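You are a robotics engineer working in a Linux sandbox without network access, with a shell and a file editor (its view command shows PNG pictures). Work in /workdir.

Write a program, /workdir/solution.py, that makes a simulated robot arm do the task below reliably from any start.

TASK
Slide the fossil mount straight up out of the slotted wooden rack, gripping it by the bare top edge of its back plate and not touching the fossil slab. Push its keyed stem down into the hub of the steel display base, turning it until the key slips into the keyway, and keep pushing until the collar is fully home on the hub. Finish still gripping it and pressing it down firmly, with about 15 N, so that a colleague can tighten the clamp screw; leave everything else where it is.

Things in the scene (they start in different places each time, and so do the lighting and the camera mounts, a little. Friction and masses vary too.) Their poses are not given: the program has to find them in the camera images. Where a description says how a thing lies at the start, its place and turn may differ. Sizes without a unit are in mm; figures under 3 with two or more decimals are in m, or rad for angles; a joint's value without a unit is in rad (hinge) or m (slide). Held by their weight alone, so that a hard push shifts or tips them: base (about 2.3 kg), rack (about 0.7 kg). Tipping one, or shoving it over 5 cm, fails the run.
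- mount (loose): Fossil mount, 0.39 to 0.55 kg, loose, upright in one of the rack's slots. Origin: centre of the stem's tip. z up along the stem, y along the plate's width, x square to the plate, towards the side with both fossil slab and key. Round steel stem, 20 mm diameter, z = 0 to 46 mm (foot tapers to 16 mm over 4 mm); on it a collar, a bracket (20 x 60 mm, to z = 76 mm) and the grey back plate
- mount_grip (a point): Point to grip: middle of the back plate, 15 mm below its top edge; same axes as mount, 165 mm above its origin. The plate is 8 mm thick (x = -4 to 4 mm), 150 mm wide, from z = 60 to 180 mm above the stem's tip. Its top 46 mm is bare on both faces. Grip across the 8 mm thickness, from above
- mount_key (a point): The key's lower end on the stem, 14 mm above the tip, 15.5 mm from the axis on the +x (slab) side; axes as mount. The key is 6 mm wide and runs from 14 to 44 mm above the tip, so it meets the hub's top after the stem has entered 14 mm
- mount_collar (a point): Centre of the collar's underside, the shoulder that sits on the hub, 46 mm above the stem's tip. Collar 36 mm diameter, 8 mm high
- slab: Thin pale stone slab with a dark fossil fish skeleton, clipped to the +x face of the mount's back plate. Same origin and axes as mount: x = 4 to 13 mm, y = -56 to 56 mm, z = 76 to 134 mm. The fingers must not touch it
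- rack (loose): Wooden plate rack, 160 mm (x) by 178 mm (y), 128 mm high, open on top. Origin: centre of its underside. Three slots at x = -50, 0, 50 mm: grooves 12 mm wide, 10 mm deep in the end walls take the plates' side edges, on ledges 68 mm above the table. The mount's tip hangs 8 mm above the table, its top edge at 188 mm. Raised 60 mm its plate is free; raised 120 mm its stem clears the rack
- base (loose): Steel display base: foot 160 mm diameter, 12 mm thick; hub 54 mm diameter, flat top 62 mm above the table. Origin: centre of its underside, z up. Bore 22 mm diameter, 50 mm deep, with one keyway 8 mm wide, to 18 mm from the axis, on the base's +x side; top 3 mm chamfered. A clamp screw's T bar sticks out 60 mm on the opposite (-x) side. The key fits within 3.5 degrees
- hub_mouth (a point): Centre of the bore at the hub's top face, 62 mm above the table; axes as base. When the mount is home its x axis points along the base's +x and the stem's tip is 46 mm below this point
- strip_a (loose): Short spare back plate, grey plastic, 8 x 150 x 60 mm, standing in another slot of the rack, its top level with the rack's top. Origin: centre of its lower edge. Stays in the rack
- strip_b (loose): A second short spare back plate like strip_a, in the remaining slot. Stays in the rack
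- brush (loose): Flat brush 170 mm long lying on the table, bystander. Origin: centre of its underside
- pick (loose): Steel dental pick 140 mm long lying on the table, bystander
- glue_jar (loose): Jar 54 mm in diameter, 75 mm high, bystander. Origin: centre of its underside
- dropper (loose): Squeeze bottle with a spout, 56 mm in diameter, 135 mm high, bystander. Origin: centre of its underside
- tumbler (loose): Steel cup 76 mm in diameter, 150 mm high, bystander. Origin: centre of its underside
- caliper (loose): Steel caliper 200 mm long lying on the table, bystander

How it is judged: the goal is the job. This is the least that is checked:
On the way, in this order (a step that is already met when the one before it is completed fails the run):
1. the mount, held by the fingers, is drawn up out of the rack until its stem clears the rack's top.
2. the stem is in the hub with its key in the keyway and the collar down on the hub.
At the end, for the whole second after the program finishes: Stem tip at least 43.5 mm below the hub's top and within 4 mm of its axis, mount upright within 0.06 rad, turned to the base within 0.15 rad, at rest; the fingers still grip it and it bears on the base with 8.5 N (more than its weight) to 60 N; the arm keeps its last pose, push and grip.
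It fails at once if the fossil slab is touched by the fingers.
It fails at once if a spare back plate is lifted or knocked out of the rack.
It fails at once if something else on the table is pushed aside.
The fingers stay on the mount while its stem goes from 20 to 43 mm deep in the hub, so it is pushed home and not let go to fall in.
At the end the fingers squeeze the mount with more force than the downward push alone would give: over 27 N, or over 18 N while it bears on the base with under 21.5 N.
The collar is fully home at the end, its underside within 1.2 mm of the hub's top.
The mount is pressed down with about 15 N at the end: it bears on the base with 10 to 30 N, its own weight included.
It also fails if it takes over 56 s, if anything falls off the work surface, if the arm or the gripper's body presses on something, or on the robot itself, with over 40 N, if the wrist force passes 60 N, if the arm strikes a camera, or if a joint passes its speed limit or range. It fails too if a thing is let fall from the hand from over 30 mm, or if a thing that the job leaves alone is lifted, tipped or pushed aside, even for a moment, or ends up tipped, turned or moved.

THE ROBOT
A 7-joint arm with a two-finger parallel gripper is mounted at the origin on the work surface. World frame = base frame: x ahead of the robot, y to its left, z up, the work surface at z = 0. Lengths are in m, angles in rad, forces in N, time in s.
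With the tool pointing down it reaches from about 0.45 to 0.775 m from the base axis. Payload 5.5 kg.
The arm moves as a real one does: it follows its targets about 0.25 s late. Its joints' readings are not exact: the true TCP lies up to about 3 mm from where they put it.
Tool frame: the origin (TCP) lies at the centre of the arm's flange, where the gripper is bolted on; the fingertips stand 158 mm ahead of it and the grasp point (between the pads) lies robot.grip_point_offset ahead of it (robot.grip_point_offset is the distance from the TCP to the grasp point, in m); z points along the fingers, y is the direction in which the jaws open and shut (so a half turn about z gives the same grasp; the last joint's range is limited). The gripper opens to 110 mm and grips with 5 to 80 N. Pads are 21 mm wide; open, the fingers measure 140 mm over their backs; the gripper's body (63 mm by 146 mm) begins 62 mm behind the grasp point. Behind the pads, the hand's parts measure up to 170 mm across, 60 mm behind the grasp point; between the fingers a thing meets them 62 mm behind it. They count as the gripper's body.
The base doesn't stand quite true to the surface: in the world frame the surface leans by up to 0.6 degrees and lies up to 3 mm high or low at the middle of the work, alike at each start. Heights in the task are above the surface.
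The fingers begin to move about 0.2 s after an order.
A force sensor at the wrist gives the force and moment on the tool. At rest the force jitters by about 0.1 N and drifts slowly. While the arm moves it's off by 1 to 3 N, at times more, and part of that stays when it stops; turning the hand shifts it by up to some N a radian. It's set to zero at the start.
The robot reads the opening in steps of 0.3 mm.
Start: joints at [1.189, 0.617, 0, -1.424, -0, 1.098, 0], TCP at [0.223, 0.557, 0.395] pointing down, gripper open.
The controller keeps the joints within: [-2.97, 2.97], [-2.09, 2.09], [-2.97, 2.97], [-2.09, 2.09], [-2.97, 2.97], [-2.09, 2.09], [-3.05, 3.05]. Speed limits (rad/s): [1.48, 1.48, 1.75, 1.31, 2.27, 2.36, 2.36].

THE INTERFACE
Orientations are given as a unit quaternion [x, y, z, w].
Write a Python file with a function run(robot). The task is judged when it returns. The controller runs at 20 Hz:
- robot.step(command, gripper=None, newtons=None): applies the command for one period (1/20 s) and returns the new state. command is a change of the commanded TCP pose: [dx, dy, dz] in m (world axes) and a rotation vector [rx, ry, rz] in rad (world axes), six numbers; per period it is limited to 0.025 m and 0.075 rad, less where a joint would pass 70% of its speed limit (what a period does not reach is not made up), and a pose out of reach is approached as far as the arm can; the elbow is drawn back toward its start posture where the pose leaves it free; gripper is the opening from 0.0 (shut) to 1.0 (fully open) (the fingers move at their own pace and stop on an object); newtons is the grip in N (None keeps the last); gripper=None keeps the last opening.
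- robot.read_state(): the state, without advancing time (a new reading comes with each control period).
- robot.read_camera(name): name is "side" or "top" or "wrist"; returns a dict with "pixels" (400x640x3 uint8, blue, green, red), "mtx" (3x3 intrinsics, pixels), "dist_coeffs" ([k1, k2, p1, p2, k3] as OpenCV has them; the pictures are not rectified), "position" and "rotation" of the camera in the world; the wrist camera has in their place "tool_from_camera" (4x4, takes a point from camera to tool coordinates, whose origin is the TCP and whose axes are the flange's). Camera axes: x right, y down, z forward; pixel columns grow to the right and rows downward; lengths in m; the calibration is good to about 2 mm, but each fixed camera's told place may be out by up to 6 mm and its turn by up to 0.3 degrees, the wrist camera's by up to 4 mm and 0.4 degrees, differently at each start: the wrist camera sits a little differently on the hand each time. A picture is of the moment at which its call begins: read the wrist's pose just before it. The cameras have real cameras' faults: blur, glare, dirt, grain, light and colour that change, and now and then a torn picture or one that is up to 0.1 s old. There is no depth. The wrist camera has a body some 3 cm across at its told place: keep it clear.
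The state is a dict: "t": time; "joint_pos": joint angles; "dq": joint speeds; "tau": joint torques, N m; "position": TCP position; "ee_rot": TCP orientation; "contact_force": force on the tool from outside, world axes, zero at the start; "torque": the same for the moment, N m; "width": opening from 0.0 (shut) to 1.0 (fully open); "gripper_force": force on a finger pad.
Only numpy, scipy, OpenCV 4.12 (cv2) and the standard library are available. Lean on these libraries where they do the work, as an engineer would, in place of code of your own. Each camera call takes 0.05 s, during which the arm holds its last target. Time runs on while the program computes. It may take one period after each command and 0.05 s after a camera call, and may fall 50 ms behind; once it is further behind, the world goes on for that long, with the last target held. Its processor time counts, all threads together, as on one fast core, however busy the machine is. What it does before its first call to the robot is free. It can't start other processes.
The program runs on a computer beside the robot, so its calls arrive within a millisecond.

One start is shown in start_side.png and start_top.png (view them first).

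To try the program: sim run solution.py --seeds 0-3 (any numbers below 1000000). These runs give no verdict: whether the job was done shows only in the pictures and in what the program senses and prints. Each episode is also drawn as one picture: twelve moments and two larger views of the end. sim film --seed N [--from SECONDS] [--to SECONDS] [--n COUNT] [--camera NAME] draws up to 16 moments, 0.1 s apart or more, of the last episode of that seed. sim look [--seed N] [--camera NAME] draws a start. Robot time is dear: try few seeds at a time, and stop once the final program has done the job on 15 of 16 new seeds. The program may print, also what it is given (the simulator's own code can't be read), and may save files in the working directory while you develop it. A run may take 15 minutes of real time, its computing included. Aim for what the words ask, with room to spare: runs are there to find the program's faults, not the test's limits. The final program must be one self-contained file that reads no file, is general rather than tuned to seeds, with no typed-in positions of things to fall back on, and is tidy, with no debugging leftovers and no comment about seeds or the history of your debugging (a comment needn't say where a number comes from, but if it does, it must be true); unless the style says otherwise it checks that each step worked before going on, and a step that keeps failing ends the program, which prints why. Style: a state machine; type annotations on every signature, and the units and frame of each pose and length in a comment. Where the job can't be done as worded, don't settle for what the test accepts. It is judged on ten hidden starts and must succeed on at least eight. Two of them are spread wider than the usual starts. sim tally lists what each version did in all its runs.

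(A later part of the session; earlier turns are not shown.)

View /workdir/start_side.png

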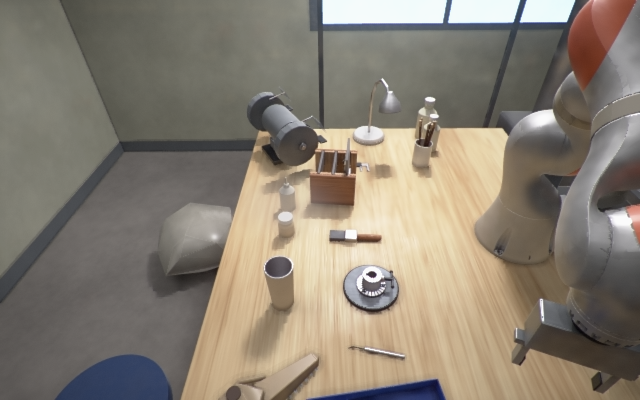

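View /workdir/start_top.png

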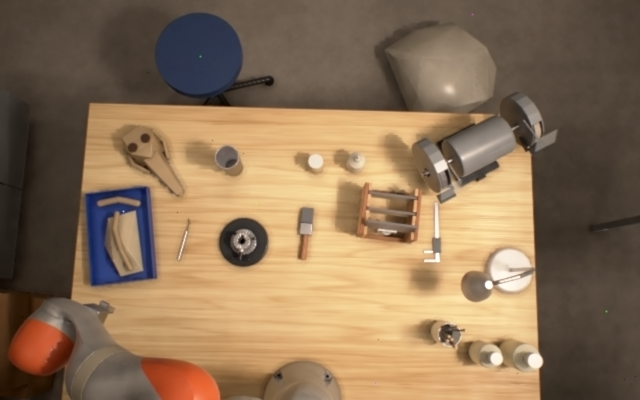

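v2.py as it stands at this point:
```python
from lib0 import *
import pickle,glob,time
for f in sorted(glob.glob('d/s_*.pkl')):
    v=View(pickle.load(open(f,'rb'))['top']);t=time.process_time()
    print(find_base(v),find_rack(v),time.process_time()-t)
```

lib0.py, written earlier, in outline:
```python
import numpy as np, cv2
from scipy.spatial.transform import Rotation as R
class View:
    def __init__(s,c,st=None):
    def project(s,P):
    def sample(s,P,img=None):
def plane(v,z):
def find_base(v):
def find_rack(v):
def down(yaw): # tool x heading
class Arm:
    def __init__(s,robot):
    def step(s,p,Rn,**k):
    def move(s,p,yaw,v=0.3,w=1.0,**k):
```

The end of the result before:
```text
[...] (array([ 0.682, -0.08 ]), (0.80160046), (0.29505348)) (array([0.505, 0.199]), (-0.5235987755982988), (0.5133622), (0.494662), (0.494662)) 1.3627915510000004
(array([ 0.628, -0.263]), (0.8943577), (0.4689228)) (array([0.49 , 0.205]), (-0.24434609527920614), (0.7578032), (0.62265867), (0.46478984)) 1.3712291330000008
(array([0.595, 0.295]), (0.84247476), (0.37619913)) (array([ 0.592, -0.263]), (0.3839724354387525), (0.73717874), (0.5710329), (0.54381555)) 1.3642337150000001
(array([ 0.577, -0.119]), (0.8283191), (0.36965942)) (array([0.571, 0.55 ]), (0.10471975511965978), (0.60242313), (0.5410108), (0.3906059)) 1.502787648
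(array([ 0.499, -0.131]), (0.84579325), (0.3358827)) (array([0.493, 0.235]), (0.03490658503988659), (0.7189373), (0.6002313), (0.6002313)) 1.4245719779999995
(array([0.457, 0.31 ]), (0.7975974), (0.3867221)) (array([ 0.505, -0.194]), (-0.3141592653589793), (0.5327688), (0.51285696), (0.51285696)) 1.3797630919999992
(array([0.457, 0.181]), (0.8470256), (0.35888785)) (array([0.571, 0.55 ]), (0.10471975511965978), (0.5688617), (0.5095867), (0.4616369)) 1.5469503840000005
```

```bash
cd /workdir; cat >> lib0.py <<'E'
cv2.setNumThreads(1)
def find_rack(v):
    L=plane(v,0.128);G=L[...,0]-L[...,2]; Rd=L[...,2]-L[...,1]
    F=np.dstack([G,Rd]);h,w=G.shape
    best=np.full(G.shape,-9,'f4');by=np.zeros(G.shape)
    def sh(I,dx,dy): return cv2.warpAffine(I,np.array([[1,0,dy/RES],[0,1,dx/RES]]),(w,h),flags=cv2.INTER_NEAREST|cv2.WARP_INVERSE_MAP,borderMode=cv2.BORDER_REPLICATE)
    for t in np.radians(np.arange(-90,90,5)):
        c,s=np.cos(t),np.sin(t)
        S=lambda I,x,y: sh(I,c*x-s*y,s*x+c*y)
        ridge=np.tanh((G-np.maximum(S(G,.018,0),S(G,-.018,0)))/0.15)
        ridge=sum(S(ridge,0,y) for y in np.linspace(-.066,.066,12))/12
        ridge=cv2.dilate(ridge,np.ones((3,3),'u1'))
        bars=[S(ridge,x,0) for x in(-.05,0,.05)]
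        wall=np.tanh((Rd-np.maximum(S(Rd,0,.021),S(Rd,0,-.021)))/0.08)
        wall=sum(S(wall,x,0) for x in np.linspace(-.07,.07,8))/8
        sc=(sum(bars)+np.minimum.reduce(bars)*2+S(wall,0,.085)+S(wall,0,-.085))/7
        m=sc>best;best[m]=sc[m];by[m]=t
    best[~REACH]=-1
    j=np.unravel_index(best.argmax(),best.shape);d=np.hypot(X-X[j],Y-Y[j])
    return np.array([X[j],Y[j]]),by[j],best[j],best[d>0.03].max(),best[d>0.13].max()
E
python3 v2.py | sed 's/np.float..//g'
```

```text
(array([0.484, 0.247]), (0.8098182), (0.38486433)) (array([ 0.508, -0.281]), (0.08726646259971647), (0.7802611), (0.44708034), (0.23269944)) 0.42235382500000007
(array([ 0.682, -0.08 ]), (0.80160046), (0.29505348)) (array([0.502, 0.196]), (-0.5235987755982988), (0.7104475), (0.34154564), (0.16946554)) 0.3652187790000001
(array([ 0.628, -0.263]), (0.8943577), (0.4689228)) (array([0.493, 0.205]), (-0.2617993877991494), (0.70513576), (0.43002075), (0.18336476)) 0.3660780739999998
(array([0.595, 0.295]), (0.84247476), (0.37619913)) (array([ 0.595, -0.263]), (0.3490658503988659), (0.904667), (0.46110258), (0.14928423)) 0.3577081470000003
(array([ 0.577, -0.119]), (0.8283191), (0.36965942)) (array([0.634, 0.076]), (-0.08726646259971647), (0.4168586), (0.23150754), (0.17776726)) 0.36311738300000007
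(array([ 0.499, -0.131]), (0.84579325), (0.3358827)) (array([0.493, 0.232]), (0.0), (0.8361848), (0.48850617), (0.21359305)) 0.36072934099999987
(array([0.457, 0.31 ]), (0.7975974), (0.3867221)) (array([ 0.508, -0.194]), (-0.2617993877991494), (0.6272332), (0.43741775), (0.17386556)) 0.3645540760000001
(array([0.457, 0.181]), (0.8470256), (0.35888785)) (array([ 0.631, -0.188]), (-0.08726646259971647), (0.65315616), (0.32318345), (0.21224739)) 0.3631615830000001
```

```bash
cd /workdir; (cat lib0.py; cat <<'E'
import pickle,time
def run(robot):
    a=Arm(robot); top=robot.read_camera('top'); v=View(top)
    b,*_=find_base(v); r,ry,*_=find_rack(v)
    o={'top':top,'side':robot.read_camera('side'),'b':b,'r':r,'ry':ry,'v':[]}
    def snap(tag):
        a.wait(10); st=robot.read_state(); c=robot.read_camera('wrist'); o['v'].append((tag,st,c))
        print(tag,round(st['t'],2),np.round((st['position']-a.p)*1000,2),np.round(np.degrees((R.from_quat(st['ee_rot'])*a.R.inv()).as_rotvec()),2),np.round(st['contact_force'],2),np.round(st['joint_pos'],2))
    H=-np.pi/2
    a.move([*b,0.41],H,gripper=0.6);snap('b0')
    a.move([*b,0.31],H);snap('b1')
    a.move([*b,0.31],H-np.pi/2);snap('b2')
    a.move([*b,0.31],H-np.pi);snap('b3')
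    a.move([*b,0.41],H-np.pi)
    a.move([*r,0.41],H-np.pi+ry);snap('r0')
    a.move([*r,0.41],H-np.pi/2+ry);snap('r1')
    a.move([*r,0.41],H+ry);snap('r2')
    n=np.array([np.cos(ry),np.sin(ry)])
    a.move([*(r+0.06*n),0.41],H+ry);snap('r3')
    a.move([*(r-0.06*n),0.41],H+ry);snap('r4')
    pickle.dump(o,open('d/w_%d.pkl'%int(time.time()*1000),'wb'))
E
) > e1.py; sim run e1.py --seeds 10-15
cat > v3.py <<'E'
import pickle,glob,cv2,numpy as np,sys
fs=sorted(glob.glob('d/w_*.pkl'))
for k,f in enumerate(fs):
    o=pickle.load(open(f,'rb'));ims=[c['pixels'] for _,_,c in o['v']]
    cv2.imwrite(f'w{k}.png',np.vstack([np.hstack(ims[i:i+3]) for i in range(0,9,3)]))
E
python3 v3.py
```

View /workdir/w0.png

```text
seed 10: ran (26.24 s, 0.24 s of it while the program computed)
  peaks (forces smoothed over 0.04 s; joint_speed as a share of its limit): {'wrist_N': 2.09, 'joint_speed': 0.56}
  printed:
    b0 5.79 [-0.07  0.16 -0.01] [ 0.  0. -0.] [-0.73 -0.15  0.19] [-0.42  0.76 -0.11 -1.14  0.08  1.24 -2.1 ]
    b1 6.89 [ 0.02 -0.02  0.95] [ 0.    0.01 -0.  ] [-0.17 -0.08 -0.06] [-0.44  0.86 -0.07 -1.22  0.06  1.06 -2.09]
    b2 9.94 [-0.01 -0.   -0.03] [0.   0.   0.06] [-0.28  0.26  0.06] [-0.36  0.87 -0.22 -1.22  0.19  1.07 -0.59]
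    b3 12.99 [-0.01 -0.   -0.03] [0.   0.   0.06] [ 0.36 -0.18  0.4 ] [-0.33  0.88 -0.26 -1.22  0.23  1.07  0.96]
    r0 16.69 [ 0.02 -0.31  0.  ] [ 0.   -0.    0.01] [ 0.28 -0.13  0.19] [ 0.34  0.6  -0.05 -1.41  0.03  1.13  2.12]
    r1 19.74 [-0.   -0.   -0.01] [-0.    0.   -0.06] [ 0.05 -0.25 -0.21] [ 0.19  0.61  0.18 -1.41 -0.11  1.13  0.65]
    r2 22.79 [-0.01  0.   -0.02] [-0.    0.   -0.06] [ 0.02 -0.32 -0.08] [ 0.14  0.61  0.26 -1.41 -0.16  1.14 -0.89]
    r3 23.69 [-0.95  0.26 -0.02] [ 0.    0.   -0.01] [ 0.17  0.28 -0.1 ] [ 0.16  0.72  0.18 -1.22 -0.12  1.21 -0.98]
    r4 24.89 [ 0.92 -0.17  0.03] [-0.    0.    0.01] [-0.33 -0.03 -0.09] [ 0.27  0.5   0.13 -1.58 -0.07  1.07 -0.89]
seed 11: ran (23.19 s, 0.29 s of it while the program computed)
  peaks (forces smoothed over 0.04 s; joint_speed as a share of its limit): {'wrist_N': 2.1, 'joint_speed': 0.5}
  printed:
    b0 4.14 [-0.07  0.24 -0.  ] [ 0.   -0.   -0.01] [-0.05 -0.14  0.29] [ 0.15  0.26 -0.25 -1.94  0.08  0.96 -1.7 ]
    b1 5.24 [0.05 0.01 0.97] [0.   0.01 0.  ] [ 0.19 -0.41  0.15] [ 0.1   0.43 -0.2  -2.02  0.13  0.71 -1.74]
    b2 8.29 [-0.   -0.01 -0.  ] [0.   0.   0.06] [ 0.03 -0.14  0.35] [ 0.27  0.46 -0.4  -2.02  0.26  0.72 -0.29]
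    b3 11.34 [ 0.   -0.05  0.01] [-0.   -0.    0.06] [ 0.05 -0.15  0.43] [ 0.4   0.49 -0.56 -2.02  0.38  0.74  1.18]
    r0 13.64 [-0.39 -0.47 -0.05] [-0.01  0.01  0.12] [-0.07  0.14  0.04] [ 0.51  0.62 -0.41 -1.43  0.26  1.14  2.33]
    r1 16.69 [0. 0. 0.] [-0.   -0.   -0.06] [-0.16  0.09  0.08] [ 0.2   0.59  0.06 -1.43 -0.04  1.12  0.97]
    r2 19.74 [ 0.    0.   -0.01] [-0.    0.   -0.06] [ 0.04 -0.21  0.23] [ 0.1   0.6   0.22 -1.43 -0.14  1.13 -0.54]
    r3 20.64 [-0.75  0.66 -0.01] [ 0.    0.   -0.01] [-0.27 -0.31  0.27] [ 0.08  0.68  0.15 -1.29 -0.1   1.18 -0.64]
    r4 21.84 [ 0.74 -0.52  0.02] [0.   0.   0.01] [-0.37 -0.06  0.4 ] [ 0.24  0.52  0.12 -1.54 -0.07  1.08 -0.5 ]
seed 12: ran (23.41 s, 0.26 s of it while the program computed)
  peaks (forces smoothed over 0.04 s; joint_speed as a share of its limit): {'wrist_N': 2.02, 'joint_speed': 0.6}
  printed:
    b0 3.06 [-0.29  0.21 -0.01] [-0.   -0.   -0.02] [-0.07 -0.25 -0.02] [ 0.52  0.7   0.01 -1.24 -0.    1.2  -1.05]
    b1 4.16 [0.03 0.01 0.96] [-0.  0.  0.] [-0.73  0.06 -0.04] [ 0.52  0.81  0.   -1.32 -0.    1.01 -1.05]
    b2 7.21 [ 0.   -0.01 -0.01] [-0.    0.    0.06] [-0.04  0.53  0.55] [ 0.64  0.82 -0.2  -1.32  0.17  1.02  0.41]
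    b3 10.26 [-0.   -0.01 -0.03] [-0.    0.    0.06] [-0.11  0.56 -0.19] [ 0.68  0.83 -0.27 -1.32  0.23  1.02  1.94]
    r0 13.86 [-0.    0.32 -0.01] [-0.  0. -0.] [-0.19  0.35  0.47] [-0.17  0.58 -0.14 -1.45  0.08  1.12  1.25]
    r1 16.91 [ 0.    0.   -0.01] [-0.    0.   -0.06] [-0.54  0.48  0.26] [-0.36  0.58  0.15 -1.45 -0.09  1.12 -0.19]
    r2 19.96 [ 0.    0.   -0.02] [ 0.    0.   -0.06] [-0.26  0.27  0.14] [-0.43  0.59  0.25 -1.45 -0.15  1.12 -1.72]
    r3 20.86 [-1.79 -0.05 -0.  ] [ 0.01  0.   -0.  ] [-0.51 -0.02  0.02] [-0.34  0.71  0.18 -1.24 -0.13  1.21 -1.73]
    r4 22.06 [ 2.6  -0.05  0.08] [-0.  0.  0.] [-0.45  0.49  0.12] [-0.39  0.46  0.13 -1.64 -0.07  1.05 -1.81]
seed 13: ran (22.82 s, 0.28 s of it while the program computed)
  peaks (forces smoothed over 0.04 s; joint_speed as a share of its limit): {'wrist_N': 2.08, 'joint_speed': 0.57}
  printed:
    b0 3.52 [-0.17  0.25 -0.02] [-0.    0.   -0.02] [0.64 0.19 0.27] [ 0.32  0.45 -0.05 -1.65  0.03  1.04 -1.31]
    b1 4.62 [0.04 0.   0.96] [-0.  0. -0.] [ 0.5   0.44 -0.12] [ 0.3   0.59 -0.03 -1.72  0.02  0.83 -1.31]
    b2 7.67 [-0.   -0.01 -0.02] [-0.    0.    0.06] [0.99 0.45 0.32] [ 0.46  0.61 -0.24 -1.72  0.18  0.83  0.13]
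    b3 10.72 [-0.   -0.01 -0.03] [-0.    0.01  0.06] [0.97 0.23 0.21] [ 0.51  0.62 -0.31 -1.72  0.24  0.84  1.66]
    r0 13.28 [ 0.01  0.52 -0.01] [-0.    0.    0.01] [ 0.99 -0.05  0.23] [-0.07  0.47 -0.22 -1.64  0.12  1.05  1.33]
    r1 16.32 [ 0.   -0.   -0.01] [ 0.    0.   -0.06] [ 0.58  0.29 -0.27] [-0.32  0.46  0.11 -1.64 -0.06  1.05 -0.1 ]
    r2 19.38 [ 0.    0.   -0.02] [ 0.    0.   -0.06] [0.62 0.23 0.12] [-0.41  0.47  0.23 -1.64 -0.12  1.05 -1.62]
    r3 20.27 [-1.    0.06 -0.01] [ 0. -0. -0.] [ 0.38  0.06 -0.06] [-0.33  0.59  0.17 -1.44 -0.1   1.12 -1.63]
    r4 21.48 [ 0.96 -0.1   0.04] [-0.  0.  0.] [0.34 0.39 0.35] [-0.35  0.34  0.12 -1.81 -0.05  0.99 -1.7 ]
seed 14: ran (23.21 s, 0.31 s of it while the program computed)
  peaks (forces smoothed over 0.04 s; joint_speed as a share of its limit): {'wrist_N': 2.0, 'joint_speed': 0.65}
  printed:
    b0 3.51 [-0.21  0.24 -0.01] [-0.   -0.   -0.01] [ 0.09  0.29 -0.09] [ 0.36  0.59 -0.02 -1.43  0.01  1.12 -1.24]
    b1 4.61 [0.02 0.01 0.96] [-0.  0.  0.] [-0.05  0.08 -0.06] [ 0.35  0.71 -0.01 -1.51  0.01  0.92 -1.24]
    b2 7.66 [-0.01 -0.   -0.02] [-0.    0.    0.07] [-0.14  0.32 -0.61] [ 0.49  0.72 -0.22 -1.51  0.18  0.93  0.21]
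    b3 10.71 [-0.01 -0.   -0.03] [-0.    0.01  0.06] [-0.1  -0.07 -0.05] [ 0.54  0.73 -0.29 -1.51  0.24  0.94  1.74]
    r0 13.66 [-0.15  0.4  -0.01] [-0.    0.   -0.03] [-0.3   0.2  -0.22] [-0.14  0.85 -0.08 -0.98  0.06  1.31  1.01]
    r1 16.71 [-0.01  0.   -0.01] [-0.    0.   -0.06] [ 0.13  0.32 -0.26] [-0.25  0.85  0.15 -0.98 -0.11  1.32 -0.47]
    r2 19.76 [-0.01  0.   -0.02] [ 0.    0.   -0.06] [ 0.06  0.31 -0.18] [-0.28  0.86  0.21 -0.98 -0.16  1.32 -2.02]
    r3 20.66 [-10.07  -3.89   0.05] [0.01 0.   0.  ] [ 0.38  0.41 -0.25] [-0.2   0.99  0.16 -0.73 -0.13  1.43 -2.02]
    r4 21.86 [8.17 2.49 0.24] [ 0.   -0.    0.01] [ 0.31 -0.1  -0.14] [-0.28  0.74  0.11 -1.18 -0.08  1.23 -2.09]
seed 15: ran (25.52 s, 0.12 s of it while the program computed)
  peaks (forces smoothed over 0.04 s; joint_speed as a share of its limit): {'wrist_N': 2.05, 'joint_speed': 0.47}
  printed:
    b0 5.12 [-0.11  0.16 -0.01] [-0.    0.   -0.01] [-0.07  0.07  0.42] [-0.19  0.83 -0.05 -1.02  0.04  1.3  -1.8 ]
    b1 6.22 [ 0.02 -0.    0.96] [0.   0.01 0.  ] [-0.19  0.48  0.71] [-0.2   0.92 -0.03 -1.1   0.03  1.12 -1.8 ]
    b2 9.27 [-0.01 -0.   -0.02] [0.   0.   0.06] [ 0.1  -0.14  0.66] [-0.11  0.93 -0.19 -1.1   0.17  1.12 -0.31]
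    b3 12.32 [-0.01 -0.   -0.03] [0.   0.   0.06] [-0.52 -0.63  0.89] [-0.09  0.94 -0.24 -1.1   0.21  1.12  1.24]
    r0 15.97 [ 0.15 -0.27 -0.  ] [0.   0.   0.01] [-0.2  -0.71  0.49] [ 0.56  0.46 -0.02 -1.64  0.01  1.05  2.2 ]
    r1 19.02 [-0.01  0.01 -0.01] [ 0.    0.   -0.06] [-0.04 -0.32  0.31] [ 0.41  0.46  0.19 -1.64 -0.1   1.05  0.71]
    r2 22.07 [-0.01  0.01 -0.02] [-0.    0.   -0.06] [-0.28  0.32  0.4 ] [ 0.35  0.47  0.26 -1.64 -0.13  1.05 -0.83]
    r3 22.97 [-1.    0.11 -0.01] [ 0.    0.   -0.01] [0.05 0.14 0.68] [ 0.37  0.57  0.18 -1.48 -0.11  1.11 -0.92]
    r4 24.17 [ 0.92 -0.01  0.03] [-0.    0.    0.01] [-0.1   0.46  0.44] [ 0.5   0.37  0.15 -1.78 -0.06  1.   -0.81]
seed 10 drawn, picture: /workdir/pics/film_14_10.png
seed 11 drawn, picture: /workdir/pics/film_14_11.png
seed 12 drawn, picture: /workdir/pics/film_14_12.png
seed 13 drawn, picture: /workdir/pics/film_14_13.png
seed 14 drawn, picture: /workdir/pics/film_14_14.png
seed 15 drawn, picture: /workdir/pics/film_14_15.png
6 run
```

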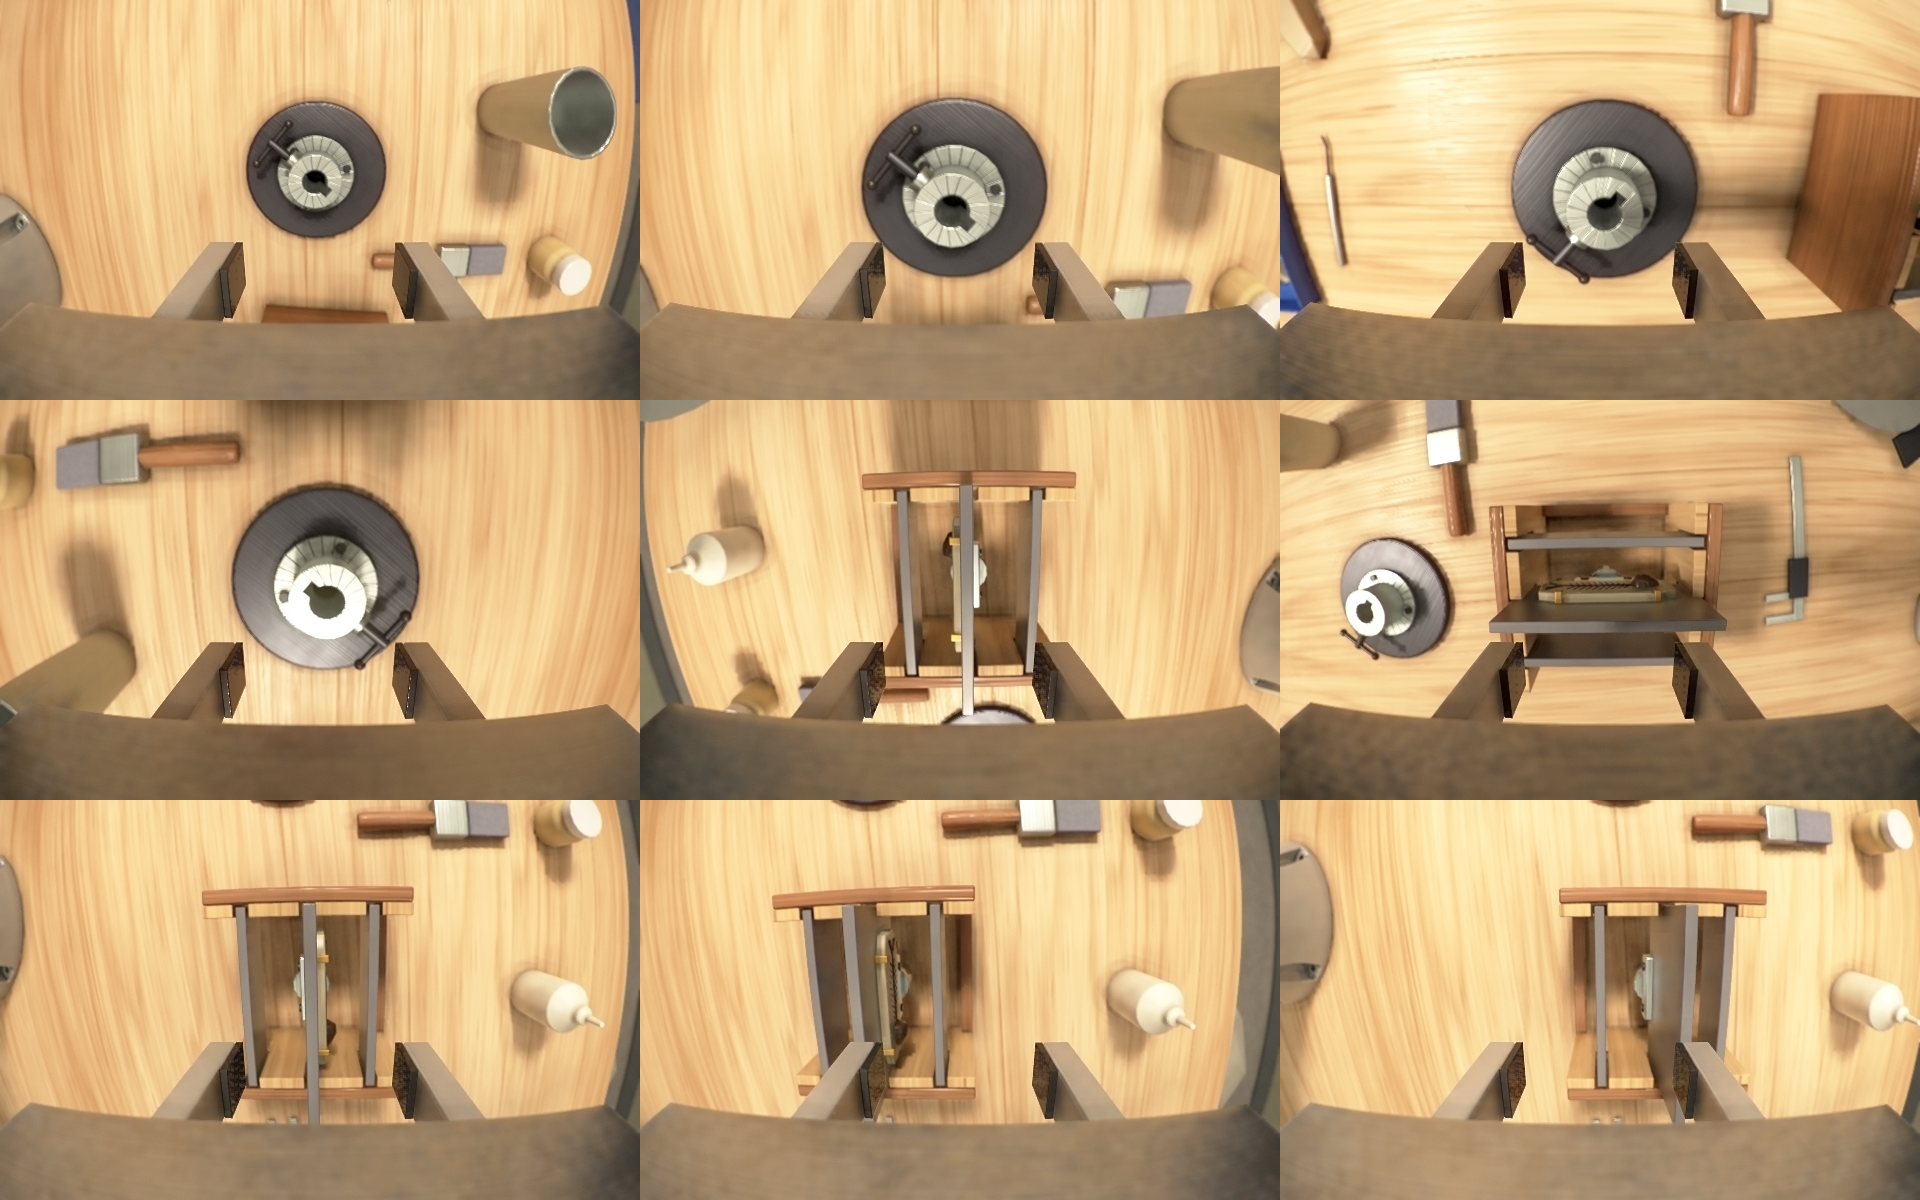

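```bash
cd /workdir; cat > v4.py <<'E'
import pickle,glob,cv2,numpy as np,sys
from lib0 import *
fs=sorted(glob.glob('d/w_*.pkl'))
rows=[];rows2=[]
for k,f in enumerate(fs):
    o=pickle.load(open(f,'rb'));print(o['b'],o['r'],o['ry'])
    a=np.arange(0.085,-0.085,-0.0004);A,B=np.meshgrid(a,a,indexing='ij')
    rows.append(np.hstack([View(c,st).sample(np.stack([A+o['b'][0],B+o['b'][1],0*A+0.062],-1)) for _,st,c in o['v'][:4]]))
    rows2.append(np.hstack([o['v'][i][2]['pixels'][30:340,140:500] for i in(4,5,6,7,8)]))
cv2.imwrite('m.png',np.vstack(rows[:3]));cv2.imwrite('m1.png',np.vstack(rows[3:]));cv2.imwrite('m2.png',np.vstack(rows2))
E
python3 v4.py
```

View /workdir/m.png

View /workdir/m1.png

View /workdir/m2.png

```text
[0.508 0.145] [ 0.517 -0.125] -0.08726646259971647
[ 0.43  -0.026] [0.577 0.142] -0.6981317007977318
[0.559 0.319] [ 0.568 -0.152] 0.0
[ 0.592 -0.308] [0.571 0.181] -0.2617993877991494
[0.559 0.199] [ 0.691 -0.125] 0.3490658503988659
[ 0.679 -0.146] [0.454 0.277] -0.08726646259971647
```

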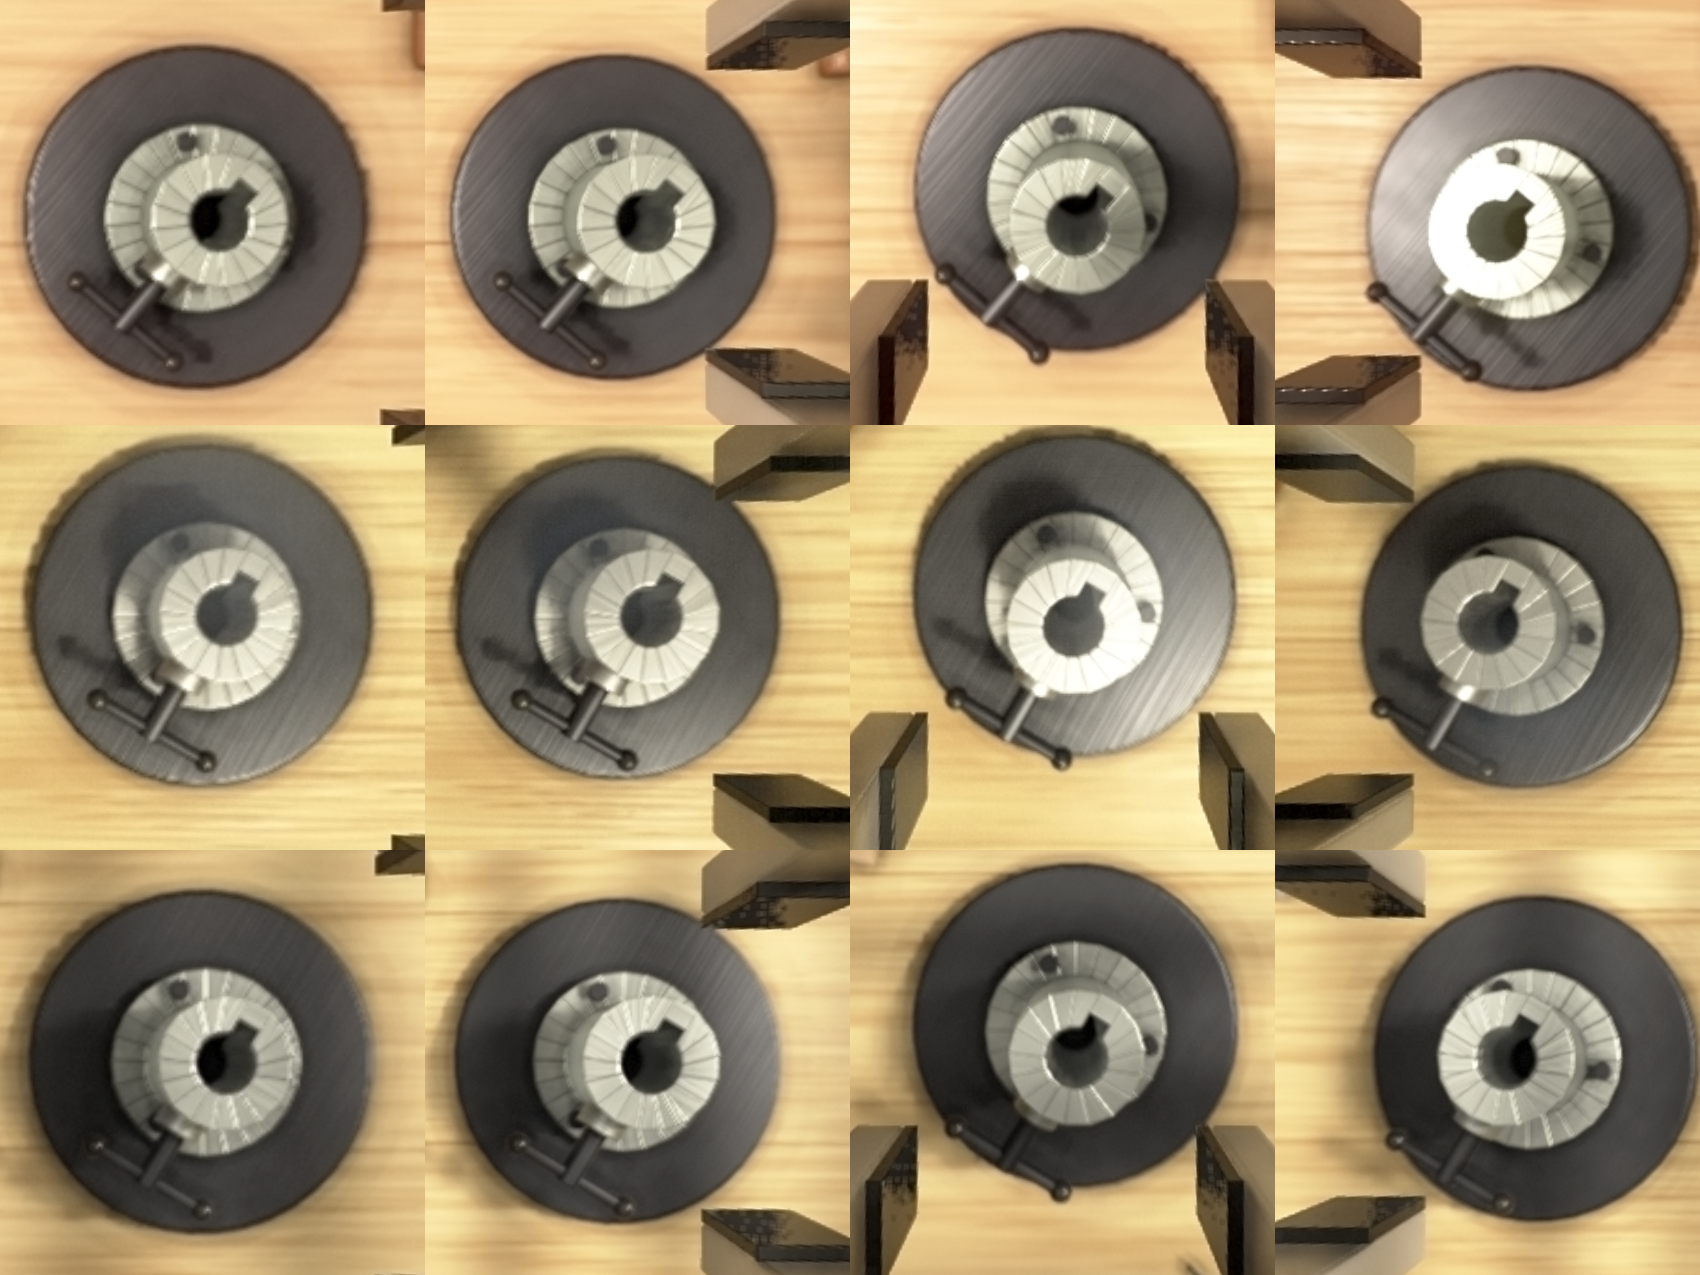

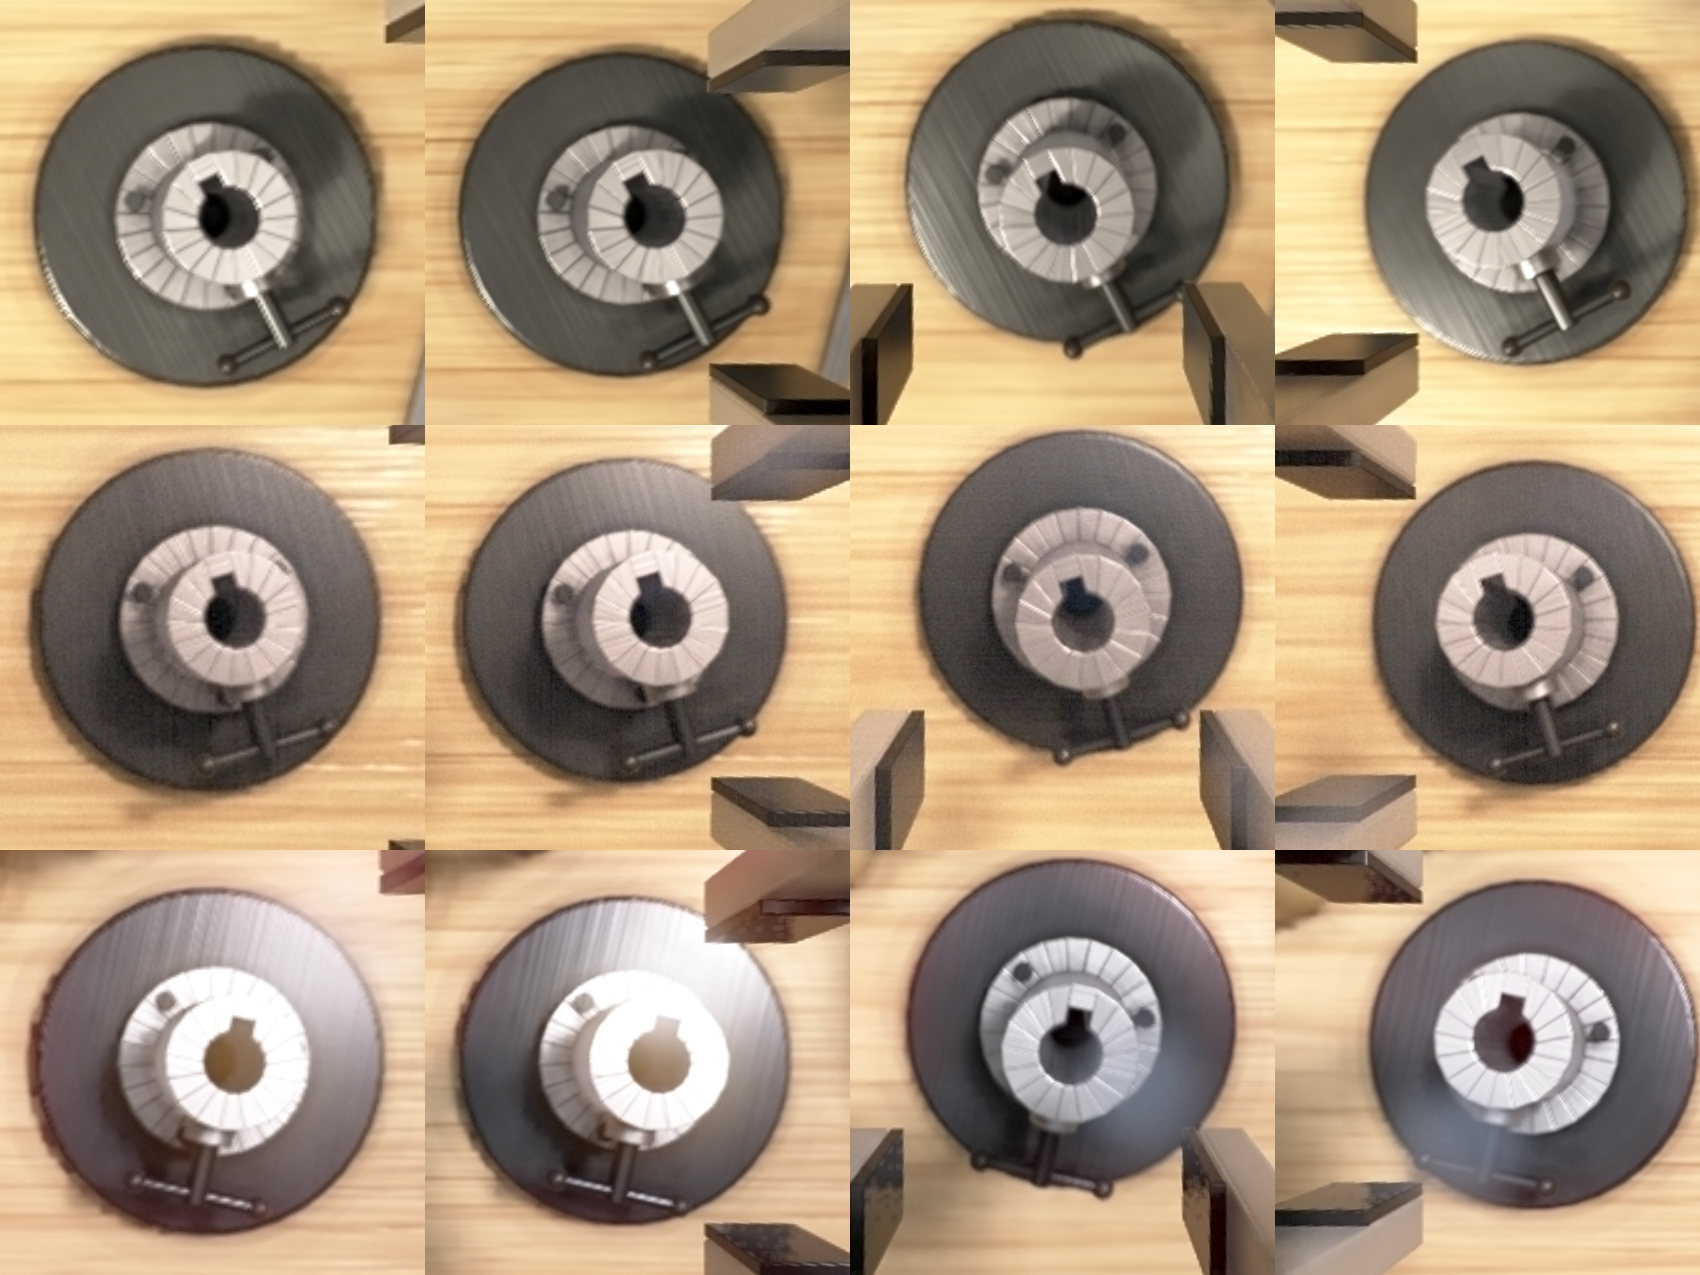

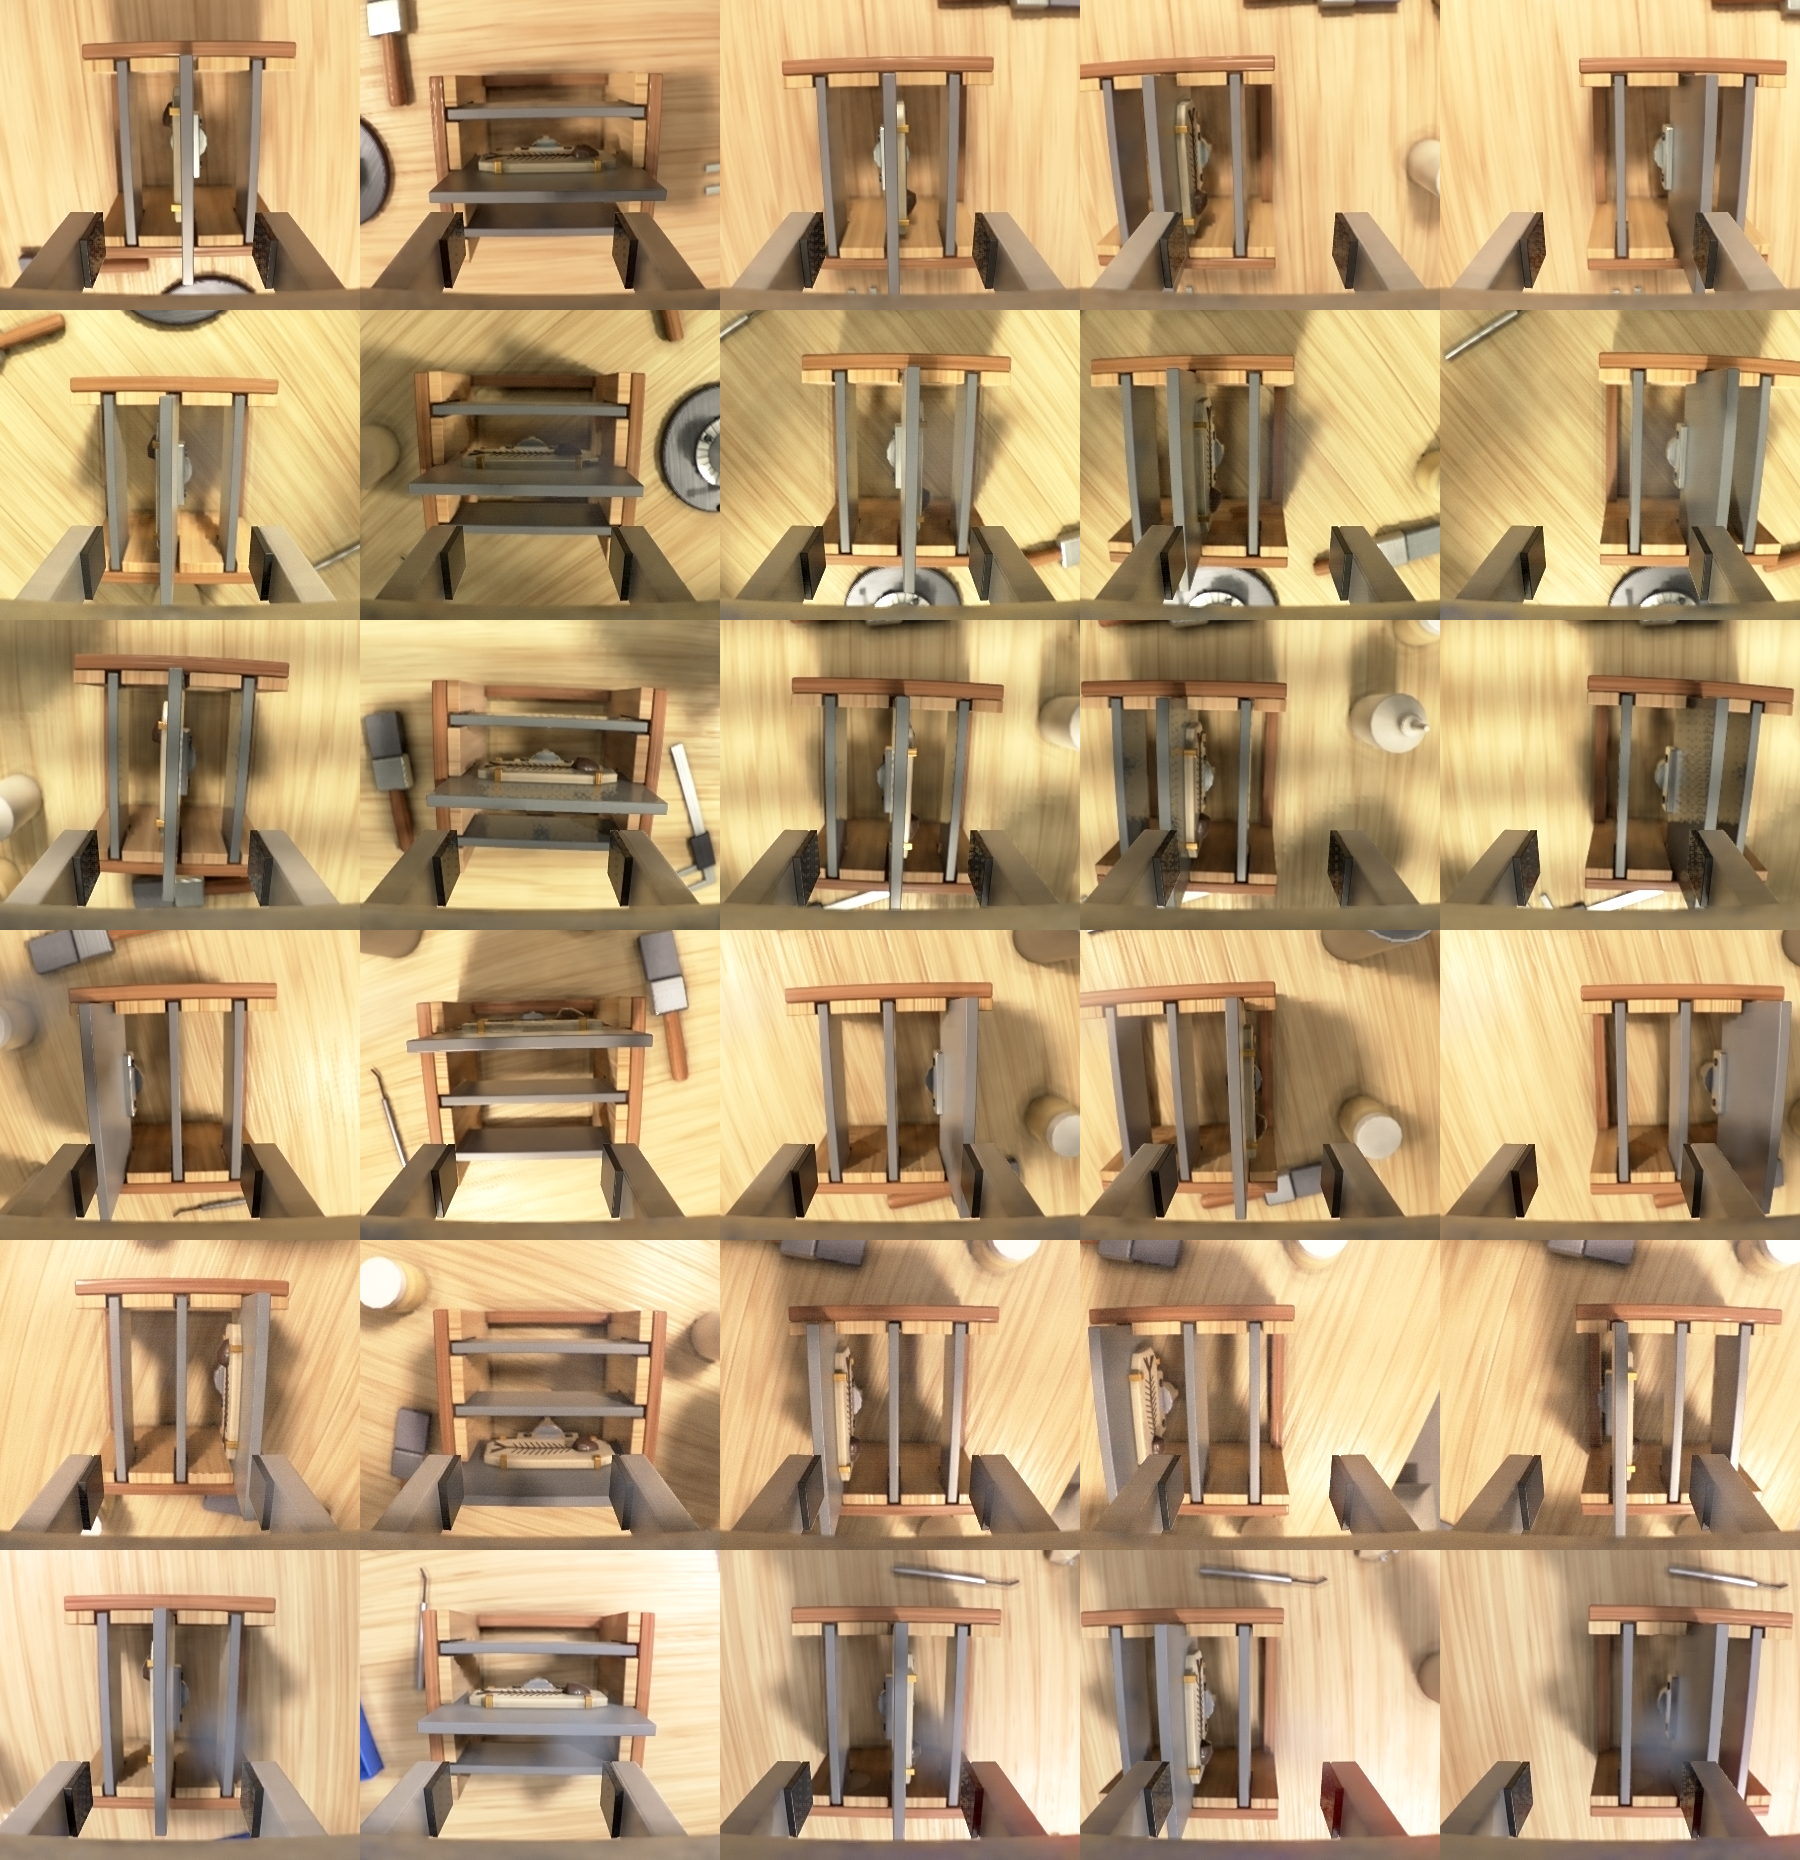

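```bash
cd /workdir; cat > v5.py <<'E'
import pickle,glob,cv2,numpy as np,sys
from lib0 import *
fs=sorted(glob.glob('d/w_*.pkl'))
ims=[]
for k,i,z in((0,6,.128),(4,5,.128),(0,7,.142),(5,5,.142)):
    o=pickle.load(open(fs[k],'rb'))
    a=np.arange(0.1,-0.1,-0.00025);A,B=np.meshgrid(a,a,indexing='ij');t=o['ry']
    _,st,c=o['v'][i]
    im=View(c,st).sample(np.stack([A*np.cos(t)-B*np.sin(t)+o['r'][0],A*np.sin(t)+B*np.cos(t)+o['r'][1],0*A+z],-1))
    for j in range(0,800,40): im[j,::8]=(255,255,0);im[::8,j]=(255,255,0)
    ims.append(im)
cv2.imwrite('m.png',np.vstack([np.hstack(ims[:2]),np.hstack(ims[2:])]))
E
python3 v5.py
```

View /workdir/m.png

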